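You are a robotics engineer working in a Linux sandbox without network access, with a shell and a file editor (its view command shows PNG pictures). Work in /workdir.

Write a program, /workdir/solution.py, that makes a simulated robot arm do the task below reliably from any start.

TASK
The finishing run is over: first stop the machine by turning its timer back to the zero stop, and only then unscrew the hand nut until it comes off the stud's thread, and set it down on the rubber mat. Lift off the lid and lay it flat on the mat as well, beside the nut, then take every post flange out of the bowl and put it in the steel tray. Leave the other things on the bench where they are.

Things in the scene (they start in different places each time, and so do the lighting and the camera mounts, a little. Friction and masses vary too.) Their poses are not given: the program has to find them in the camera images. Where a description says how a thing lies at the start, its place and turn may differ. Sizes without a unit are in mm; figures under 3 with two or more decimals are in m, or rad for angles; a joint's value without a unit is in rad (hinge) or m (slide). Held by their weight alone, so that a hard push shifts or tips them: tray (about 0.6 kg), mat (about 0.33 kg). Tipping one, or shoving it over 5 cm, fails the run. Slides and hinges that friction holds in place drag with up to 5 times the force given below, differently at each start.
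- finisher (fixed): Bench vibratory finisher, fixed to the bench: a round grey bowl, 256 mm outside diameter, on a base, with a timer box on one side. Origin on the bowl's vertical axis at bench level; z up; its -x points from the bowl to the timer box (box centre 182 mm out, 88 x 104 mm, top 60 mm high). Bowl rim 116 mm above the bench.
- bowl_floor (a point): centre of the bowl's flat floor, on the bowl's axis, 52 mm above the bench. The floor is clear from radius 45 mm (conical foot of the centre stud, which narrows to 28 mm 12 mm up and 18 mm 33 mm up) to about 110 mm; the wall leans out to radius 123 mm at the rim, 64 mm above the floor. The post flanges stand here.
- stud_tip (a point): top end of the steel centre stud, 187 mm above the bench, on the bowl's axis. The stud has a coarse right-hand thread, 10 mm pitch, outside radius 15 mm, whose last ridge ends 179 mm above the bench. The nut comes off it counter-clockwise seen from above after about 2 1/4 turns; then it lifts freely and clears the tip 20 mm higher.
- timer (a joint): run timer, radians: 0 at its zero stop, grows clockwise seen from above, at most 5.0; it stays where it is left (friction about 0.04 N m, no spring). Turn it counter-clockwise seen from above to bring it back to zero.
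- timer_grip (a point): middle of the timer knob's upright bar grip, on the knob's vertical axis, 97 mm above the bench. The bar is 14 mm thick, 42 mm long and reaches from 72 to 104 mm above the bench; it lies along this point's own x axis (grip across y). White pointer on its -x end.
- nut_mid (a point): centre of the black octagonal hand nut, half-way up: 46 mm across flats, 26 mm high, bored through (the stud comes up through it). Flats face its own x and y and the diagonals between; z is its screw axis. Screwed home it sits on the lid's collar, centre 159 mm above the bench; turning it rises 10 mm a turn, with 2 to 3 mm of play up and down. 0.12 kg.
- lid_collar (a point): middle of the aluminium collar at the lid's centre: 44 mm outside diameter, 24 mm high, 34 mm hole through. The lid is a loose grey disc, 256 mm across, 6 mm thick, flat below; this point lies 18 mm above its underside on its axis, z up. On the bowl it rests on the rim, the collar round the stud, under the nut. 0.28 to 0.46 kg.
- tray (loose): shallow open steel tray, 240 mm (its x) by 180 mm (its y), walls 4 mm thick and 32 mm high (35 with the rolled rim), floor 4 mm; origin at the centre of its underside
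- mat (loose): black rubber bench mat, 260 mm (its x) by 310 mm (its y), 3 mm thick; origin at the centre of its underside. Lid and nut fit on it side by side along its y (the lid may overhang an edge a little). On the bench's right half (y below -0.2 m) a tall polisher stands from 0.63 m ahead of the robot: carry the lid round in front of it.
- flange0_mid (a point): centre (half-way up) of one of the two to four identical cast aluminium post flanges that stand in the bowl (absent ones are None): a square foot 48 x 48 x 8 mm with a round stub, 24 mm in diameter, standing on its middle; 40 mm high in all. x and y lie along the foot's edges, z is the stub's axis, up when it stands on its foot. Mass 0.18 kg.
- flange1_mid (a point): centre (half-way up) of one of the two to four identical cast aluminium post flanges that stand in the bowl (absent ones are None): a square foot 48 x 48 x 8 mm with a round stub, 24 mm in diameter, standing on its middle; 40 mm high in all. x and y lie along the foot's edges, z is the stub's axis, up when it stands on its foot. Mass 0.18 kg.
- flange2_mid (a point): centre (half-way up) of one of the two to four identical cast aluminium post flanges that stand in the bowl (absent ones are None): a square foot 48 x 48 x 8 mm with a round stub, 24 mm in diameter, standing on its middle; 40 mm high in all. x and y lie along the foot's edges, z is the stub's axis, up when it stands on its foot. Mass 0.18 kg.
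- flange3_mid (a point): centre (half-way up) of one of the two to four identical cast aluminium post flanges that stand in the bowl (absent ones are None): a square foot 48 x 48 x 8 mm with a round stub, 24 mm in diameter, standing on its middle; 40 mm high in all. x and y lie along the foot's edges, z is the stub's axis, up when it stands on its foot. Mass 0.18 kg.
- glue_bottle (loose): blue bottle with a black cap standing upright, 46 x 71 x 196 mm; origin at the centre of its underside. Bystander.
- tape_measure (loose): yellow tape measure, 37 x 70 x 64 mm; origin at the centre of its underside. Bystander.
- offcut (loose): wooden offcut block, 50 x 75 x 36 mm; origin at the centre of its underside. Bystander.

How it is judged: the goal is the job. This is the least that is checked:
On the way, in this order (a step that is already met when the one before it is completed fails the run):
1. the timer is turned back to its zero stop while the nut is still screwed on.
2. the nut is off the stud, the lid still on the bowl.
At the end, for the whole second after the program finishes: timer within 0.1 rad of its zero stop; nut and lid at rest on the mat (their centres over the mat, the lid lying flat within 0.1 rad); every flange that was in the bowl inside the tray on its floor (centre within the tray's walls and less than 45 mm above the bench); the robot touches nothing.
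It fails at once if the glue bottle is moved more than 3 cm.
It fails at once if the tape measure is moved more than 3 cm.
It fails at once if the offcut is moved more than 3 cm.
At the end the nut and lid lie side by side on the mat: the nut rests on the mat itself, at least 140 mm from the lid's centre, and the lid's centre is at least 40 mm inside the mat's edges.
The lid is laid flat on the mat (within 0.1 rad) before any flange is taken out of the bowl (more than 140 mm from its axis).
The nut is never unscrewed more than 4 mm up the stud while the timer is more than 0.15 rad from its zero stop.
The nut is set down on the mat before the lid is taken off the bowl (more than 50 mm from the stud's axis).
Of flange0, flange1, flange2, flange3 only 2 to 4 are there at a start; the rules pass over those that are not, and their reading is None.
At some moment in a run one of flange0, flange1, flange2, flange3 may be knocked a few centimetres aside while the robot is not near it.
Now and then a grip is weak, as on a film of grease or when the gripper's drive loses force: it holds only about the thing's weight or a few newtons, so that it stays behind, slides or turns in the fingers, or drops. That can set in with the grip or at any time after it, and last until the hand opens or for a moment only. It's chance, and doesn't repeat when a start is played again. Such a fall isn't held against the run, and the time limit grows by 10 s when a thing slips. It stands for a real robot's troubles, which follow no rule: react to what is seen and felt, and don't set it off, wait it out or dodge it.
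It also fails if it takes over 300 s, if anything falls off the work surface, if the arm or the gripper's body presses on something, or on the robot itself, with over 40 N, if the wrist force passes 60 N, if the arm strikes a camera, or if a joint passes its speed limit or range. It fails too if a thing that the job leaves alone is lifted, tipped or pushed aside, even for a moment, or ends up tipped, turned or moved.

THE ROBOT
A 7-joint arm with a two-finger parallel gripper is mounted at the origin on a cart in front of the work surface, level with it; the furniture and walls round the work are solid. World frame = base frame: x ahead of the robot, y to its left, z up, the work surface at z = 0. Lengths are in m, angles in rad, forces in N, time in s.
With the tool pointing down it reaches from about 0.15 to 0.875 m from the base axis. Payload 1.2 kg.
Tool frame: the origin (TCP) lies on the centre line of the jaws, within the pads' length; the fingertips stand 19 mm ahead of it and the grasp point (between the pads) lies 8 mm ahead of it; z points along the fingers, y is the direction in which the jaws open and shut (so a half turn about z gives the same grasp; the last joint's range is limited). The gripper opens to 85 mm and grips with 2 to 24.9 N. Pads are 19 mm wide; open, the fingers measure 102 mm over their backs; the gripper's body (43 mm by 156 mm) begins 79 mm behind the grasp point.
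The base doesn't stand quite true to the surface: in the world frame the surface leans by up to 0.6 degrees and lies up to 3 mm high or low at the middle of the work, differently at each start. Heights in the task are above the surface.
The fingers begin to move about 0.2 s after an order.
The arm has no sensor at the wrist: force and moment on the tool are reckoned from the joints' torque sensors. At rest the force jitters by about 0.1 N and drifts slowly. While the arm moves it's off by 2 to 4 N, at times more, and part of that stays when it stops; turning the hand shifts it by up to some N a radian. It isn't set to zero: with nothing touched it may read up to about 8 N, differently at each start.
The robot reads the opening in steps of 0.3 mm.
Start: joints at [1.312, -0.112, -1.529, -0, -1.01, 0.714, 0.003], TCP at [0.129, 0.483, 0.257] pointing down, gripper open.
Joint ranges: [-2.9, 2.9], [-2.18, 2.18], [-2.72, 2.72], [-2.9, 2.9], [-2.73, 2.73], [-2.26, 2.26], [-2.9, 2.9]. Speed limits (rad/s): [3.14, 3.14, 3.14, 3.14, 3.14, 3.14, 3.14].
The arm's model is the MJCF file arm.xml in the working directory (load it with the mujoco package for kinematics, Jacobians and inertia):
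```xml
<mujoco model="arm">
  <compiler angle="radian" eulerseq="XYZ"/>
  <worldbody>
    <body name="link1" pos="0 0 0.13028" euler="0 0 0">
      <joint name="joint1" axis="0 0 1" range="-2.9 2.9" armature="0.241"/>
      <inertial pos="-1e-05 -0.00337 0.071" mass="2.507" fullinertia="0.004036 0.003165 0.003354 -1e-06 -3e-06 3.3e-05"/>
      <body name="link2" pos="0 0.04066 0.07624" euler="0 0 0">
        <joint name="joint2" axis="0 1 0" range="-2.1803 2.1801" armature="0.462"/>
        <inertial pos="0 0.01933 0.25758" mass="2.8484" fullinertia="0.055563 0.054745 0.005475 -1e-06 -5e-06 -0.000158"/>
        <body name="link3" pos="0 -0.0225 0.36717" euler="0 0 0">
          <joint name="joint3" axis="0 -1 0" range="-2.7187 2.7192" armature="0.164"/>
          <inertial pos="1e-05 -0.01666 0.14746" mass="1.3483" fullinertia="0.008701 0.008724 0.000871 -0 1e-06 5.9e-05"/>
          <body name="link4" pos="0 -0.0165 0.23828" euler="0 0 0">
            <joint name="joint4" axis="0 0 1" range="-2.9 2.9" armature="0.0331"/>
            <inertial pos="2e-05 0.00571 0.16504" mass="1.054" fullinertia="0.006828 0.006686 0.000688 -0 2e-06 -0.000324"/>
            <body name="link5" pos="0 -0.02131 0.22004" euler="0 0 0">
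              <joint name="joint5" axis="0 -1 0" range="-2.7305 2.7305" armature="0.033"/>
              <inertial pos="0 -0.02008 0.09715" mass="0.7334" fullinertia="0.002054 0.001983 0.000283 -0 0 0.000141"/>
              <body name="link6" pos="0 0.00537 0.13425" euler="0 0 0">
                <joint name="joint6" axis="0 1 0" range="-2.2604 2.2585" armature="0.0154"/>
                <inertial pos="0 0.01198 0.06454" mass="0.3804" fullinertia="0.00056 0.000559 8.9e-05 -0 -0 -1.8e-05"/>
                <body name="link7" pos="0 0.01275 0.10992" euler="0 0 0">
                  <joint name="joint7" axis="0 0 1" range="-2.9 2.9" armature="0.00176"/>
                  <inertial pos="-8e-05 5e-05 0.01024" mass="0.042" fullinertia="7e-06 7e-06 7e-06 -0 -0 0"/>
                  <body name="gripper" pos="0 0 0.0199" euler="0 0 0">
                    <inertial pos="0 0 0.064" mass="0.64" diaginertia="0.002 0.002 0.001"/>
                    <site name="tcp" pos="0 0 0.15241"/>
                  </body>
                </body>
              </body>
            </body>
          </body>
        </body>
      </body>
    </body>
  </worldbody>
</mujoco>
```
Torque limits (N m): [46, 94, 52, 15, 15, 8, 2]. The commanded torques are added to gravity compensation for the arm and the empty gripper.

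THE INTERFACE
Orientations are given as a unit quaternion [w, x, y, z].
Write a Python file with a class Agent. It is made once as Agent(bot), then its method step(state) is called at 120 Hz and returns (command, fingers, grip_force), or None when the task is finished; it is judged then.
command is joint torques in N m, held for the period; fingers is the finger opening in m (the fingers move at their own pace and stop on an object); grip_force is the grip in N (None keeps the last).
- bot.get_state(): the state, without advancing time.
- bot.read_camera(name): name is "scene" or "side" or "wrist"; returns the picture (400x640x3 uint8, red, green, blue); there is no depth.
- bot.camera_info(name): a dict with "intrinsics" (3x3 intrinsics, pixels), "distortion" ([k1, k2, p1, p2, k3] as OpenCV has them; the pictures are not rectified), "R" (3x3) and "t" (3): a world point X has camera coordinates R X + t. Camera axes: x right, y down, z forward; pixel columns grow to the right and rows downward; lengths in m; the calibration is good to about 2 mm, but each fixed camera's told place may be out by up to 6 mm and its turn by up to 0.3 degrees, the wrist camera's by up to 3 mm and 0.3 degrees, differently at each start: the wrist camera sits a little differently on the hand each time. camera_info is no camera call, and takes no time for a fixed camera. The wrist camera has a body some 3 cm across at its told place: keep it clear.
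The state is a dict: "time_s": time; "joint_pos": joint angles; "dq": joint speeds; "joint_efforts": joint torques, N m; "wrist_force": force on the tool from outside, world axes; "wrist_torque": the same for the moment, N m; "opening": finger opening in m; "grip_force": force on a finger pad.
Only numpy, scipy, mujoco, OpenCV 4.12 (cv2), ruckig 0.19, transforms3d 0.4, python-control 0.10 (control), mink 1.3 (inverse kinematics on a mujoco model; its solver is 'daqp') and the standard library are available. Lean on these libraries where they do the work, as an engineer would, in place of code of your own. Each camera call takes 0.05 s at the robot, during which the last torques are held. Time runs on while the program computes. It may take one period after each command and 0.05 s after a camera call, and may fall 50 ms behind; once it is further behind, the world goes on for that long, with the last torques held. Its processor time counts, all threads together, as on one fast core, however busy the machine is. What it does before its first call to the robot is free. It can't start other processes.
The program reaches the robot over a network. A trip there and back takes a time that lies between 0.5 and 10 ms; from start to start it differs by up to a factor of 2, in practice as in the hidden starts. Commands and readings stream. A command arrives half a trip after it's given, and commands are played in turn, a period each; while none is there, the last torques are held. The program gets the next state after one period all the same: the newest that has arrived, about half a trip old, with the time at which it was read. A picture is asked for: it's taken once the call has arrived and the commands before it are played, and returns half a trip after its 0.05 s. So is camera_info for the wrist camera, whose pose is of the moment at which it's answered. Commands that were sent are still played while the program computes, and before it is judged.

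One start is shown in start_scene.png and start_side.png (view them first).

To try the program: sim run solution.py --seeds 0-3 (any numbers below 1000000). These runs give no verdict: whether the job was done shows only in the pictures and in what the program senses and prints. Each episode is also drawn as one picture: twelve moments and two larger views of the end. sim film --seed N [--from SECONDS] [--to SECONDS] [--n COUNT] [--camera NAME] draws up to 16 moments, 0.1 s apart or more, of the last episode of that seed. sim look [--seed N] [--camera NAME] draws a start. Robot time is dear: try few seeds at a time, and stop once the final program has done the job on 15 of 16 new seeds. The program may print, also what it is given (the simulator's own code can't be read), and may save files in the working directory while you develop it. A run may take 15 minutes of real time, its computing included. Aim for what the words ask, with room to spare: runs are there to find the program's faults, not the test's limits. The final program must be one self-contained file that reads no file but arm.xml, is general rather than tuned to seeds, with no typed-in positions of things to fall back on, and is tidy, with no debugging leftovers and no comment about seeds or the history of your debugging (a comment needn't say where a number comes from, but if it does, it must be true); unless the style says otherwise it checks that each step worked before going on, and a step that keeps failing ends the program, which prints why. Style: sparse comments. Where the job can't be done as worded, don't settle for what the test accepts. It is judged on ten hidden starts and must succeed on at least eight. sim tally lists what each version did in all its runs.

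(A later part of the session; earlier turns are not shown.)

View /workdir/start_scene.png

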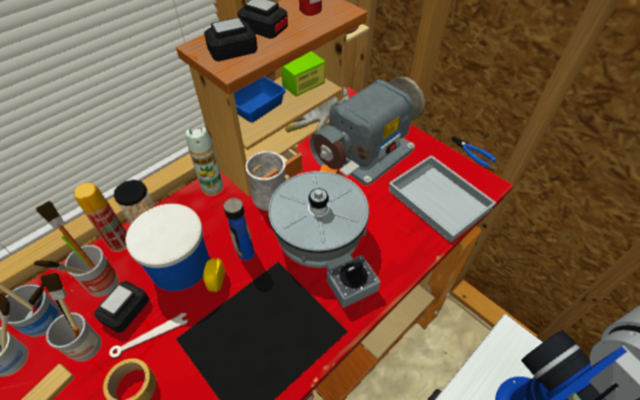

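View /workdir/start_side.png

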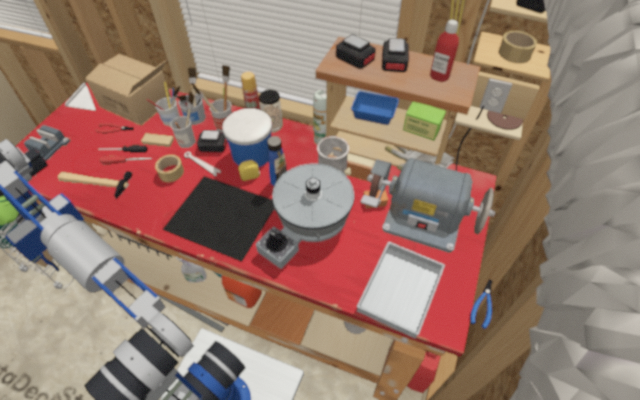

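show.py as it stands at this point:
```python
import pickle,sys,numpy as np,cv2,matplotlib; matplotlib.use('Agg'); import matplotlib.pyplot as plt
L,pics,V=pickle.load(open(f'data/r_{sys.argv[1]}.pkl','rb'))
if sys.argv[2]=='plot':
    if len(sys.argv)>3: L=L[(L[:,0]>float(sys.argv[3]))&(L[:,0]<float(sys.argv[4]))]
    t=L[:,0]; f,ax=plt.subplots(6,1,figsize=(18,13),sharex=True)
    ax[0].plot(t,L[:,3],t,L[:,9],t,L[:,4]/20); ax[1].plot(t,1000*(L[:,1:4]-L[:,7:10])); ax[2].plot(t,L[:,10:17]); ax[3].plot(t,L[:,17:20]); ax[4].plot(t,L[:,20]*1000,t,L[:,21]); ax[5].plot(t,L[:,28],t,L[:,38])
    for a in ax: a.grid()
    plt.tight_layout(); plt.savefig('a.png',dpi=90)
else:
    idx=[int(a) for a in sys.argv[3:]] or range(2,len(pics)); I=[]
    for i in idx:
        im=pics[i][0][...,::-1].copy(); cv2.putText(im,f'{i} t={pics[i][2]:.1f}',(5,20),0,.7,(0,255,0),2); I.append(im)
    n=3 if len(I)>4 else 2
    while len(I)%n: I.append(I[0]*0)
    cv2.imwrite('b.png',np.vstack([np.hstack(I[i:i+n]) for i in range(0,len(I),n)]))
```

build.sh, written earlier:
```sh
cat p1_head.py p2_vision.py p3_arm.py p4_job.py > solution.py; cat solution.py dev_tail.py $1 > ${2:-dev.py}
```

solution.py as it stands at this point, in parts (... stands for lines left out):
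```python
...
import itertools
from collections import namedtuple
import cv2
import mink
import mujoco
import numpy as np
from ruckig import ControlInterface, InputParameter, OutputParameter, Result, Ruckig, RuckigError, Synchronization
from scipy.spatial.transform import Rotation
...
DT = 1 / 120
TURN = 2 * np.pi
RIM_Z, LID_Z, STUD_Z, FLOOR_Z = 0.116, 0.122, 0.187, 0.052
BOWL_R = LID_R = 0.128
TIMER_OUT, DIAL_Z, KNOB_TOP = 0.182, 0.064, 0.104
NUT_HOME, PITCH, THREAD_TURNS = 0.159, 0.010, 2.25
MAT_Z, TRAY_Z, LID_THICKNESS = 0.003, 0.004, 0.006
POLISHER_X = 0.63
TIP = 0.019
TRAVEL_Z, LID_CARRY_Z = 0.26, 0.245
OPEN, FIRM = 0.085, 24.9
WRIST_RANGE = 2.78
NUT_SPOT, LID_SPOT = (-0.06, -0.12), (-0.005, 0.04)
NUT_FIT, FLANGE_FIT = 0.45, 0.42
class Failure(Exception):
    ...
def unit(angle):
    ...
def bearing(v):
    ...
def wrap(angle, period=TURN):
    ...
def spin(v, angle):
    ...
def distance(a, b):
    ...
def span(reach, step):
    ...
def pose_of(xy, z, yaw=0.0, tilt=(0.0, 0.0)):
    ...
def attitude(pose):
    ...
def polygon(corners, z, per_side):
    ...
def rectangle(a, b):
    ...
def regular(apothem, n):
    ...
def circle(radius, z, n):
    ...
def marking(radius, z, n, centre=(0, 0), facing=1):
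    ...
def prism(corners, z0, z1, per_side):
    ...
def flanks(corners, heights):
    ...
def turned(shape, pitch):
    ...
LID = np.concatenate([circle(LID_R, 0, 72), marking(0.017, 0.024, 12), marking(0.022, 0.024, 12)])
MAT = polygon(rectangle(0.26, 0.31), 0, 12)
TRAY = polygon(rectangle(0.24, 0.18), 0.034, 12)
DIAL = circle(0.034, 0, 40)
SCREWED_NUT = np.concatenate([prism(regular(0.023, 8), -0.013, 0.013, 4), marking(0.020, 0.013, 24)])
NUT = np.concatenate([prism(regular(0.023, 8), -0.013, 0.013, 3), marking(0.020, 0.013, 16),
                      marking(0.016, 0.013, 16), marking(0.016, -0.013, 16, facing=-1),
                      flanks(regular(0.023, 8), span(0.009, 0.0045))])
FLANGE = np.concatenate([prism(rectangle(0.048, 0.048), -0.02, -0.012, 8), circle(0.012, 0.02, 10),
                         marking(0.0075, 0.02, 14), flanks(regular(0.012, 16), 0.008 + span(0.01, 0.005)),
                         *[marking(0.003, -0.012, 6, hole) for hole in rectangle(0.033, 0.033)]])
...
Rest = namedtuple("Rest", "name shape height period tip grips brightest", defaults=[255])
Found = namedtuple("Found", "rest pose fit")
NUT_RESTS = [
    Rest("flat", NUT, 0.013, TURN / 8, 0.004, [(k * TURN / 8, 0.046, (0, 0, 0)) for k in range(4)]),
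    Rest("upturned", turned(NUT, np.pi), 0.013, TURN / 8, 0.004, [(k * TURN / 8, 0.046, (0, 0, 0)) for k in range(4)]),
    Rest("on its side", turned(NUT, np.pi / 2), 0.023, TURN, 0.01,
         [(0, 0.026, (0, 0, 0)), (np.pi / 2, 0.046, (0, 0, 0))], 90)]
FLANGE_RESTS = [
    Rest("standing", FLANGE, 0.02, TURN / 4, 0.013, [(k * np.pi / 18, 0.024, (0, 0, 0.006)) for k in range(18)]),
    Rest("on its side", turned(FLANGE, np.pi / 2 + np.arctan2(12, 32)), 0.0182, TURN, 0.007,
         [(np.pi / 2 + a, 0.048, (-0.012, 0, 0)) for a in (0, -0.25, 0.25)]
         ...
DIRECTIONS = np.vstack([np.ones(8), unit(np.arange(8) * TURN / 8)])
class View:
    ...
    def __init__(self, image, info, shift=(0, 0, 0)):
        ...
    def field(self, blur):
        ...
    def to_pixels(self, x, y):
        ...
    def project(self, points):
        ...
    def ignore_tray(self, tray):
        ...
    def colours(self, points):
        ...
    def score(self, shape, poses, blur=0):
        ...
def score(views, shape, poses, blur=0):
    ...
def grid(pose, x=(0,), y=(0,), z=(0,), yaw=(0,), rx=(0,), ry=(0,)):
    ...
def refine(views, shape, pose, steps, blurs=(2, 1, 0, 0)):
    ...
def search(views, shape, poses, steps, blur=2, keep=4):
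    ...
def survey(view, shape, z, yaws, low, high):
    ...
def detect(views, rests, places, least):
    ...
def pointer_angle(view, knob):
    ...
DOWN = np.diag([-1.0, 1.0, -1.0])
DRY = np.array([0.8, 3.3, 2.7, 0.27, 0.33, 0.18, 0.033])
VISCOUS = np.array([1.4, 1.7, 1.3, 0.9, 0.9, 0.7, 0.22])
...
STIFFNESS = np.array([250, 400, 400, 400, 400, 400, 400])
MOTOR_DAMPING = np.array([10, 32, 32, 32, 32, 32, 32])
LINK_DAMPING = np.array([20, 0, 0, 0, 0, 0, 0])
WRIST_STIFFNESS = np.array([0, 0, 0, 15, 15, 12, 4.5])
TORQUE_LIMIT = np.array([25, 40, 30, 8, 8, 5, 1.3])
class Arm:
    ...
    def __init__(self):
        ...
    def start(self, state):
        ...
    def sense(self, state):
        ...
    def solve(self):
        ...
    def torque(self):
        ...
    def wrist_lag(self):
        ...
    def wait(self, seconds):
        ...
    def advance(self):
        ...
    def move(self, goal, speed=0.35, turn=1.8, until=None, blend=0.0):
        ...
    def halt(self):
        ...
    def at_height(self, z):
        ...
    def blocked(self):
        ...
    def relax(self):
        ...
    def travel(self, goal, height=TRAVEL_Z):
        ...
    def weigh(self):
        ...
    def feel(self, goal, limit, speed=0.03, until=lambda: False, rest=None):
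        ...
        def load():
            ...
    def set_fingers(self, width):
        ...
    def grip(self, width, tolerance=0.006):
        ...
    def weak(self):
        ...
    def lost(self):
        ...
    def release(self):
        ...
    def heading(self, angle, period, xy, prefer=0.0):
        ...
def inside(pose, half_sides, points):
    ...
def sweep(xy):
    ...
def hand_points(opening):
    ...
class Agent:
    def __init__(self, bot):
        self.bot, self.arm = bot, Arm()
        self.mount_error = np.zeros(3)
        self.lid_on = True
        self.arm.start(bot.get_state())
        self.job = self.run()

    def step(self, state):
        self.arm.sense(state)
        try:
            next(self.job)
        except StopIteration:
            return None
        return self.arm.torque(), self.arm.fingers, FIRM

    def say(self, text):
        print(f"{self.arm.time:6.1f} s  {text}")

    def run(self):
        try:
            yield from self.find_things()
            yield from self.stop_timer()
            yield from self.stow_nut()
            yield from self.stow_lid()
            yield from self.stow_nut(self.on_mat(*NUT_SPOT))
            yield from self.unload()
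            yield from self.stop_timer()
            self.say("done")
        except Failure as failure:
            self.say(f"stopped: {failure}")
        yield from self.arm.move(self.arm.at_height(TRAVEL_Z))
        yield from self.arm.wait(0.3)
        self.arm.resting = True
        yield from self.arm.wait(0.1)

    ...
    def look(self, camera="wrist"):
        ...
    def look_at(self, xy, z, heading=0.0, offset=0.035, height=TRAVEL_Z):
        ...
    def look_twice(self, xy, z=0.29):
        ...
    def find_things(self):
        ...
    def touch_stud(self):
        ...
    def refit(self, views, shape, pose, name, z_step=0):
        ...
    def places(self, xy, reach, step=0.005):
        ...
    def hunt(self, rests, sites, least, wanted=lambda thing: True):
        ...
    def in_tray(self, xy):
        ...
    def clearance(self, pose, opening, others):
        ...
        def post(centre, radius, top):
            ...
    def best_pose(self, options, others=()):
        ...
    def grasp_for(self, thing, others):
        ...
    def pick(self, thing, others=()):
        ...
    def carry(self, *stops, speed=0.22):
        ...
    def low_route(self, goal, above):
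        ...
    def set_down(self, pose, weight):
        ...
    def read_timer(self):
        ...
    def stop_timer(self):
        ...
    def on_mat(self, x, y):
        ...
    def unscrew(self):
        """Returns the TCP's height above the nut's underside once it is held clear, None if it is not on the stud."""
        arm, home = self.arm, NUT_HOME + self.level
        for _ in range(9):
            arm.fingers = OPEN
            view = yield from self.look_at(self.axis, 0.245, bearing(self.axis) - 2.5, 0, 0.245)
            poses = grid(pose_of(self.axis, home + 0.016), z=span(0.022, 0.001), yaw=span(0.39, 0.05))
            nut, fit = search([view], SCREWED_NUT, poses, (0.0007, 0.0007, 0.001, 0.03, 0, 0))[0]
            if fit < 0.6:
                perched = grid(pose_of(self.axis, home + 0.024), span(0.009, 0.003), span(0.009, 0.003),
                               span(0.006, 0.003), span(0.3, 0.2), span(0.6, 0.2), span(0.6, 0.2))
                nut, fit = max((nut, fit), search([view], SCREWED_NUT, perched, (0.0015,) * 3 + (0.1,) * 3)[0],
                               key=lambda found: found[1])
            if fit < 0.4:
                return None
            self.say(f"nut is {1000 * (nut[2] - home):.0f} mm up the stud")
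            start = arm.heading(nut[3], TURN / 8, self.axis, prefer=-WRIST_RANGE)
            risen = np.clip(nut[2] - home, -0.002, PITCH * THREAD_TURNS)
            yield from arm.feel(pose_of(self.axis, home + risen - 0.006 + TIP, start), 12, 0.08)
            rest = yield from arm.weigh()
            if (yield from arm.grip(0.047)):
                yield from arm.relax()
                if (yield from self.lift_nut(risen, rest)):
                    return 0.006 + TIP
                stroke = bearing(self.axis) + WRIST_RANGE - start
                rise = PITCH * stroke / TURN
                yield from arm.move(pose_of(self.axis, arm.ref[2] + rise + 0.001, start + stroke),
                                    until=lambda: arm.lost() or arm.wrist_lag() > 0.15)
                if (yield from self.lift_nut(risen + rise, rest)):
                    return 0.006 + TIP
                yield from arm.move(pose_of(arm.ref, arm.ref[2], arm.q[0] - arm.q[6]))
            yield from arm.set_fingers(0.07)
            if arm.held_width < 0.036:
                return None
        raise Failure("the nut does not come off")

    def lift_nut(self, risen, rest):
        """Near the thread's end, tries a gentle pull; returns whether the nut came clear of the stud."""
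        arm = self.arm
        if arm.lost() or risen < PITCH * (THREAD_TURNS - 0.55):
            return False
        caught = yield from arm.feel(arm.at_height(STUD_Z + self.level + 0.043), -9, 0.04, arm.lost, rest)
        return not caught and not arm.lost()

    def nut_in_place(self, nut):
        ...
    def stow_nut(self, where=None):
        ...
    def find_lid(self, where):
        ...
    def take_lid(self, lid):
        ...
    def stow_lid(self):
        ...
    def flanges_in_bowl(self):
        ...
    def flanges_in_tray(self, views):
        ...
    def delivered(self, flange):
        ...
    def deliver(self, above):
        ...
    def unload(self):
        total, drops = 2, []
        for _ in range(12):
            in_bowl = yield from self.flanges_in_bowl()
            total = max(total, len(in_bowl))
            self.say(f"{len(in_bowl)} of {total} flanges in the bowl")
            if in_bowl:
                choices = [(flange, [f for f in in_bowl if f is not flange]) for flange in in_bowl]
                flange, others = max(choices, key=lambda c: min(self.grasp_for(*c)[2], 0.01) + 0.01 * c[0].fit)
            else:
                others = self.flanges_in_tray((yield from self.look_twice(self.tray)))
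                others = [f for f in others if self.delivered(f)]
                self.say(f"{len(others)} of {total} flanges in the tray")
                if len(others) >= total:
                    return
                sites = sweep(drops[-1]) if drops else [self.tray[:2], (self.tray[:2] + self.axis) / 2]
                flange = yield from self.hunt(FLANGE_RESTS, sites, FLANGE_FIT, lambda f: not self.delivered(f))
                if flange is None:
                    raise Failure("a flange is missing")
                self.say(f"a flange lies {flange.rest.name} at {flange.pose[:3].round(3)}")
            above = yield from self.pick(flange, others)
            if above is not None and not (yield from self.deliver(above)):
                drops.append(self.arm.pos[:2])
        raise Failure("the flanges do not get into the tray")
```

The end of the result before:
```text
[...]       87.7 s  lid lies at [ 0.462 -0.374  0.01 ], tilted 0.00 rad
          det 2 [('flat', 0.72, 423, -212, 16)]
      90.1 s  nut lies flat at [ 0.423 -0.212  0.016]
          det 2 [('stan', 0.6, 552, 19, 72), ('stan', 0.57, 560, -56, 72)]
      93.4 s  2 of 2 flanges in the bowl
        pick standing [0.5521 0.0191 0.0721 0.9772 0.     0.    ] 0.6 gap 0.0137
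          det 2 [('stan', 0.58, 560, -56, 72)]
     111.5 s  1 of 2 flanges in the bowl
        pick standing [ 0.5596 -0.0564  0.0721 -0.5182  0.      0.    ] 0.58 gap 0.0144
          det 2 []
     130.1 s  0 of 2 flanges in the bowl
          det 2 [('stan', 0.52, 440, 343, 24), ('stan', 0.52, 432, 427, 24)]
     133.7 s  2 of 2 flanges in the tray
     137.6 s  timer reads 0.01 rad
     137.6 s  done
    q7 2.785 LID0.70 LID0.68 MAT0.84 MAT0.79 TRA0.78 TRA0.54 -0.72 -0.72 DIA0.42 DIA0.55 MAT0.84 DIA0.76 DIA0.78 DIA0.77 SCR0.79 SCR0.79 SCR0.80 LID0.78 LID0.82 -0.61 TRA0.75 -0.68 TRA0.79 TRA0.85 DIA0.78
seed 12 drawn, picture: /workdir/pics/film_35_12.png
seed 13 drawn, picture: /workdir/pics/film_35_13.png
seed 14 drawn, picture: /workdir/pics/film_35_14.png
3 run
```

```bash
cd /workdir; grep "nut is" o2; python show.py 3ebf plot 46 70; cat > ends.py <<'E'
import sys,cv2,numpy as np
I=[]
for f in sys.argv[1:]:
    im=cv2.imread(f); im=im[675:,600:][130:400,130:560]; im=cv2.resize(im,None,fx=1.1,fy=1.1,interpolation=cv2.INTER_CUBIC); cv2.putText(im,f.split('_')[-1][:-4],(5,20),0,.7,(0,255,0),2); I.append(im)
while len(I)%4: I.append(I[0]*0)
cv2.imwrite('c.png',np.vstack([np.hstack(I[i:i+4]) for i in range(0,len(I),4)]))
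E
python ends.py pics/film_34_6.png pics/film_35_1[234].png
```

View /workdir/a.png

View /workdir/c.png

```text
      32.9 s  nut is -5 mm up the stud
      43.3 s  nut is 3 mm up the stud
      53.8 s  nut is 11 mm up the stud
      27.5 s  nut is -5 mm up the stud
      37.6 s  nut is 1 mm up the stud
      48.1 s  nut is 9 mm up the stud
      58.1 s  nut is 17 mm up the stud
      32.4 s  nut is -5 mm up the stud
      43.0 s  nut is 4 mm up the stud
      53.5 s  nut is 13 mm up the stud
```

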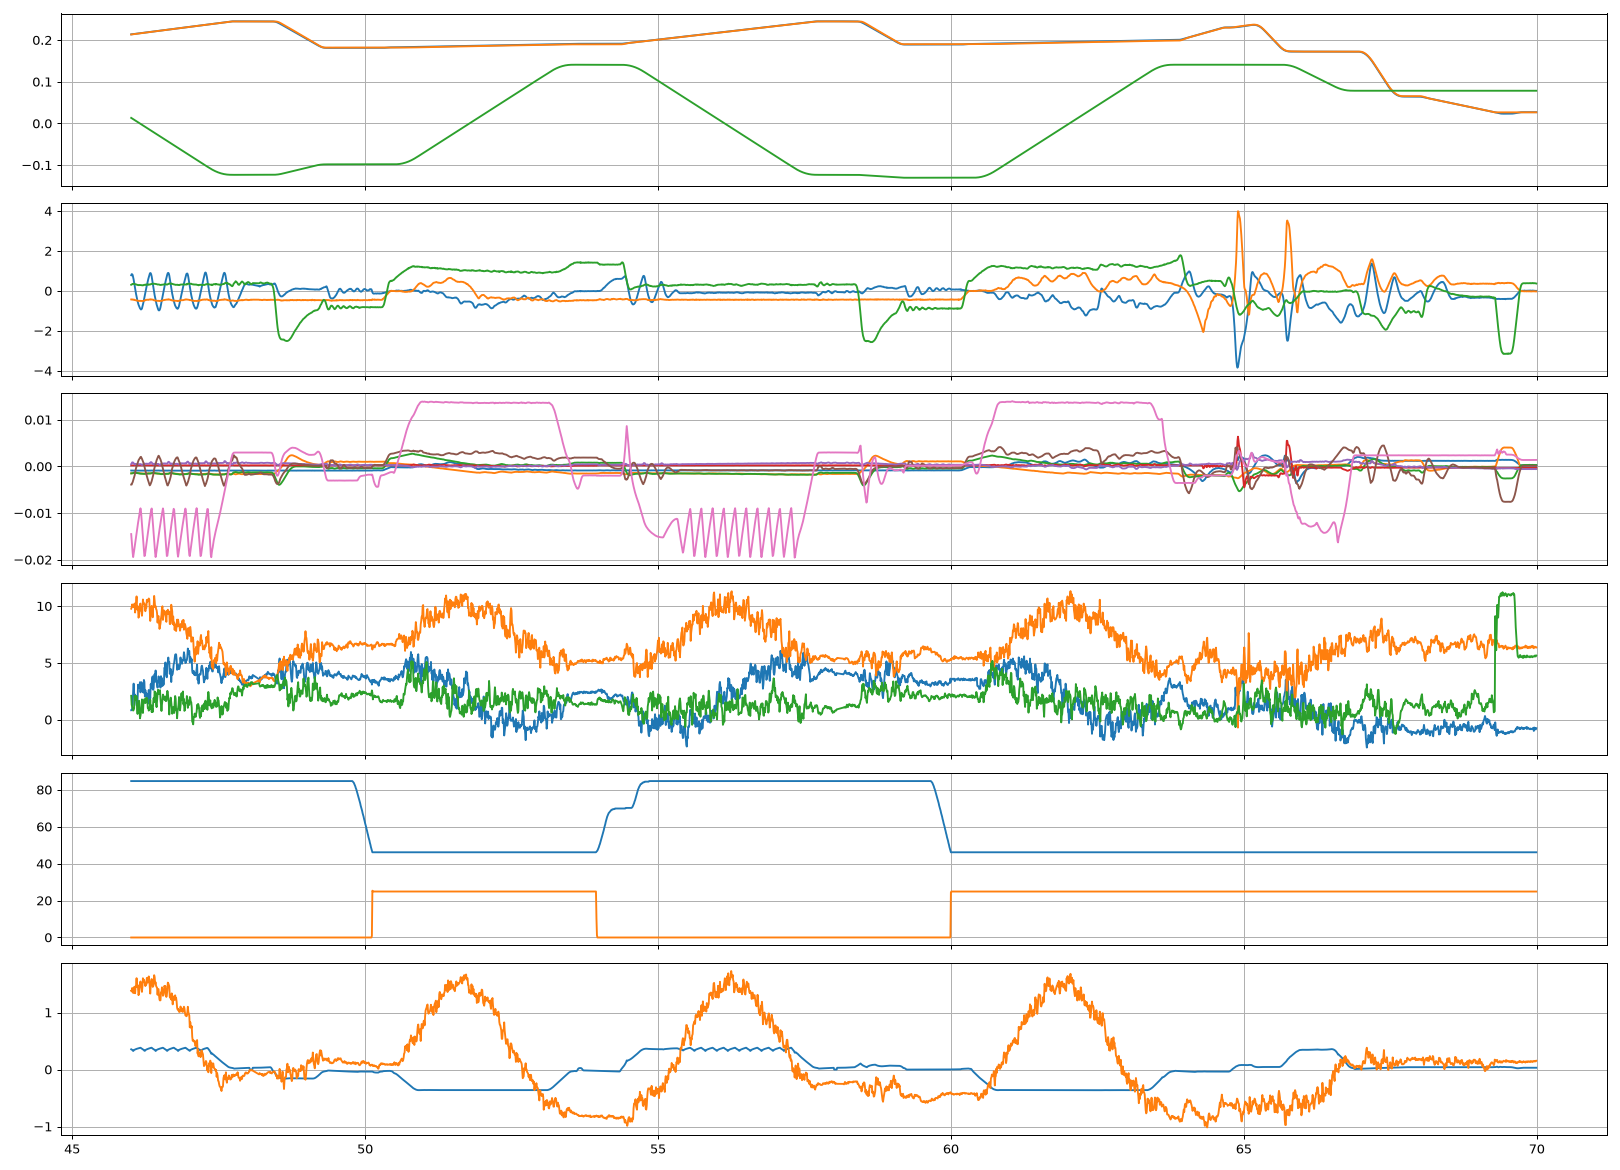

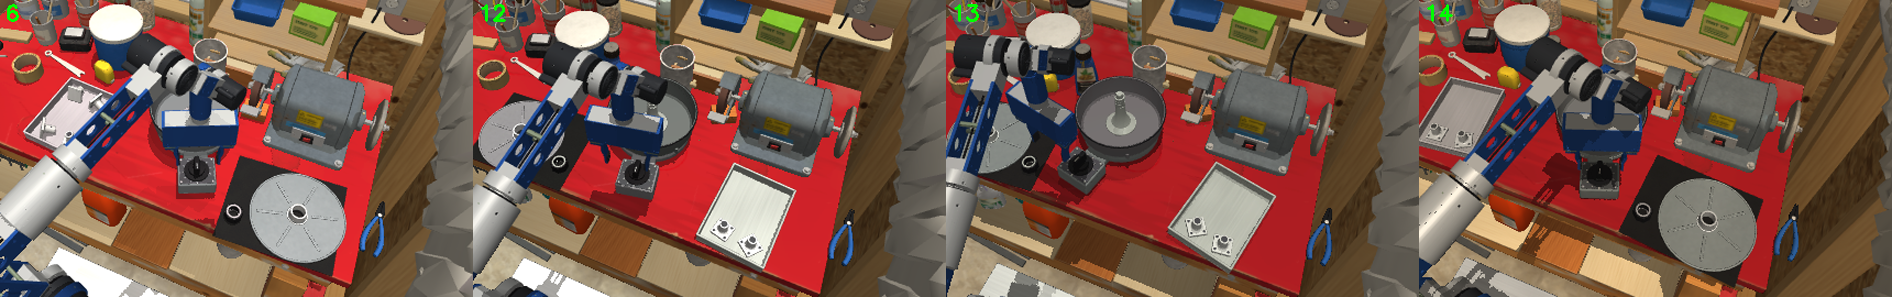

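```bash
cd /workdir; python - <<'E'
s=open('p4_job.py').read()
s=s.replace('''            self.say(f"nut is {1000 * (nut[2] - home):.0f} mm up the stud")
            start = arm.heading(nut[3], TURN / 8, self.axis, prefer=-WRIST_RANGE)
            risen = np.clip(nut[2] - home, -0.002, PITCH * THREAD_TURNS)
''','''            if self.nut_home_seen is None:
                self.nut_home_seen = np.clip(nut[2], home - 0.006, home + 0.002)
            risen = np.clip(nut[2] - self.nut_home_seen, 0, PITCH * THREAD_TURNS)
            self.say(f"nut is {1000 * risen:.0f} mm up the stud")
            start = arm.heading(nut[3], TURN / 8, self.axis, prefer=-WRIST_RANGE)
''')
s=s.replace("home + risen - 0.006 + TIP","home + risen - 0.007 + TIP")
s=s.replace("(THREAD_TURNS - 0.55)","(THREAD_TURNS - 0.4)")
s=s.replace("        self.lid_on = True\n","        self.lid_on, self.nut_home_seen = True, None\n")
s=s.replace('''flanges in the bowl")''','''flanges in the bowl {[f.pose[:2].round(3).tolist() for f in in_bowl]}")''')
s=s.replace('''            self.say(f"{len(in_bowl)} of {total} flanges in the bowl {[f.pose[:2].round(3).tolist() for f in in_bowl]}")''','''            self.say(f"{len(in_bowl)} of {total} flanges in the bowl", *(f.pose[:2].round(3) for f in in_bowl))''')
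s=s.replace('''    def say(self, text):
        print(f"{self.arm.time:6.1f} s  {text}")''','''    def say(self, *what):
        print(f"{self.arm.time:6.1f} s ", *what)''')
open('p4_job.py','w').write(s)
E
cat > /tmp/inj.py <<'E'
PLAN={('stop_timer',1):(0.5,2),('stow_nut',2):(1.0,2),('stow_nut',3):(3.2,2),('stow_lid',1):(1.2,3),('stow_lid',2):(5.0,3),('unload',1):(1.5,2)}
_st=dict(n={},was=False,t=0)
def inject(s,r):
    a=s.arm; name=getattr(s.job.gi_yieldfrom,'__name__','')
    if a.fingers!=0: _st['was']=False; return r
    if not _st['was']:
        if a.squeeze<10: return r
        _st['was']=True; _st['t']=a.time; _st['n'][name]=_st['n'].get(name,0)+1; _st['p']=False
    p=PLAN.get((name,_st['n'].get(name)))
    if p and a.time>_st['t']+p[0]:
        if not _st['p']: _st['p']=True; print('    WEAK',round(a.time,1),name)
        return r[0],r[1],p[1]
    return r
E
sh build.sh /tmp/inj.py inj1.py; sh build.sh; sim run inj1.py --seeds 15 | grep -v -E "det|held"; awk 'length>120' solution.py; python -m pyflakes solution.py 2>&1 | head
```

```text
seed 15: ran (150.2 s, 6.88 s of it while the program computed)
  peaks (forces smoothed over 0.04 s; joint_speed as a share of its limit): {'wrist_N': 22.73, 'joint_speed': 0.65}
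  printed:
    tag 1584
        level -0.0020884745338130978 [ 0.0023 -0.0025 -0.0002]
      14.1 s  timer reads 2.29 rad
        WEAK 17.3 stop_timer
      24.6 s  timer reads 0.06 rad
      30.5 s  timer reads -0.01 rad
      33.1 s  nut is 0 mm up the stud
      43.3 s  nut is 3 mm up the stud
        WEAK 46.5 stow_nut
      53.8 s  nut is 12 mm up the stud
        WEAK 59.0 stow_nut
      70.5 s  nut lies flat at [ 0.398 -0.209  0.008]
      74.1 s  lid lies at [0.621 0.022 0.119], tilted 0.00 rad
        WEAK 78.8 stow_lid
      79.4 s  the lid did not come up
      83.2 s  lid lies at [0.619 0.022 0.119], tilted 0.00 rad
        WEAK 91.6 stow_lid
      98.1 s  lid lies at [ 0.463 -0.361  0.003], tilted 0.00 rad
     100.3 s  nut lies flat at [ 0.401 -0.211  0.008]
     103.6 s  2 of 2 flanges in the bowl [0.697 0.046] [ 0.583 -0.043]
        pick standing [ 0.5829 -0.0431  0.0699  1.2436  0.      0.    ] 0.62 gap 0.0144
        WEAK 111.8 unload
     122.5 s  1 of 2 flanges in the bowl [0.698 0.046]
        pick standing [0.6984 0.0459 0.0699 2.029  0.     0.    ] 0.66 gap 0.007
     141.3 s  0 of 2 flanges in the bowl
     144.7 s  2 of 2 flanges in the tray
     147.8 s  timer reads -0.00 rad
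     147.8 s  done
    q7 2.79 LID0.71 LID0.75 MAT0.80 MAT0.80 TRA0.83 TRA0.64 -0.76 -0.76 DIA0.67 DIA0.48 MAT0.80 DIA0.85 DIA0.86 DIA0.85 SCR0.83 SCR0.83 SCR0.85 LID0.82 LID0.81 LID0.80 -0.62 TRA0.81 -0.70 TRA0.85 TRA0.92 DIA0.85
seed 15 drawn, picture: /workdir/pics/film_36_15.png
1 run
```

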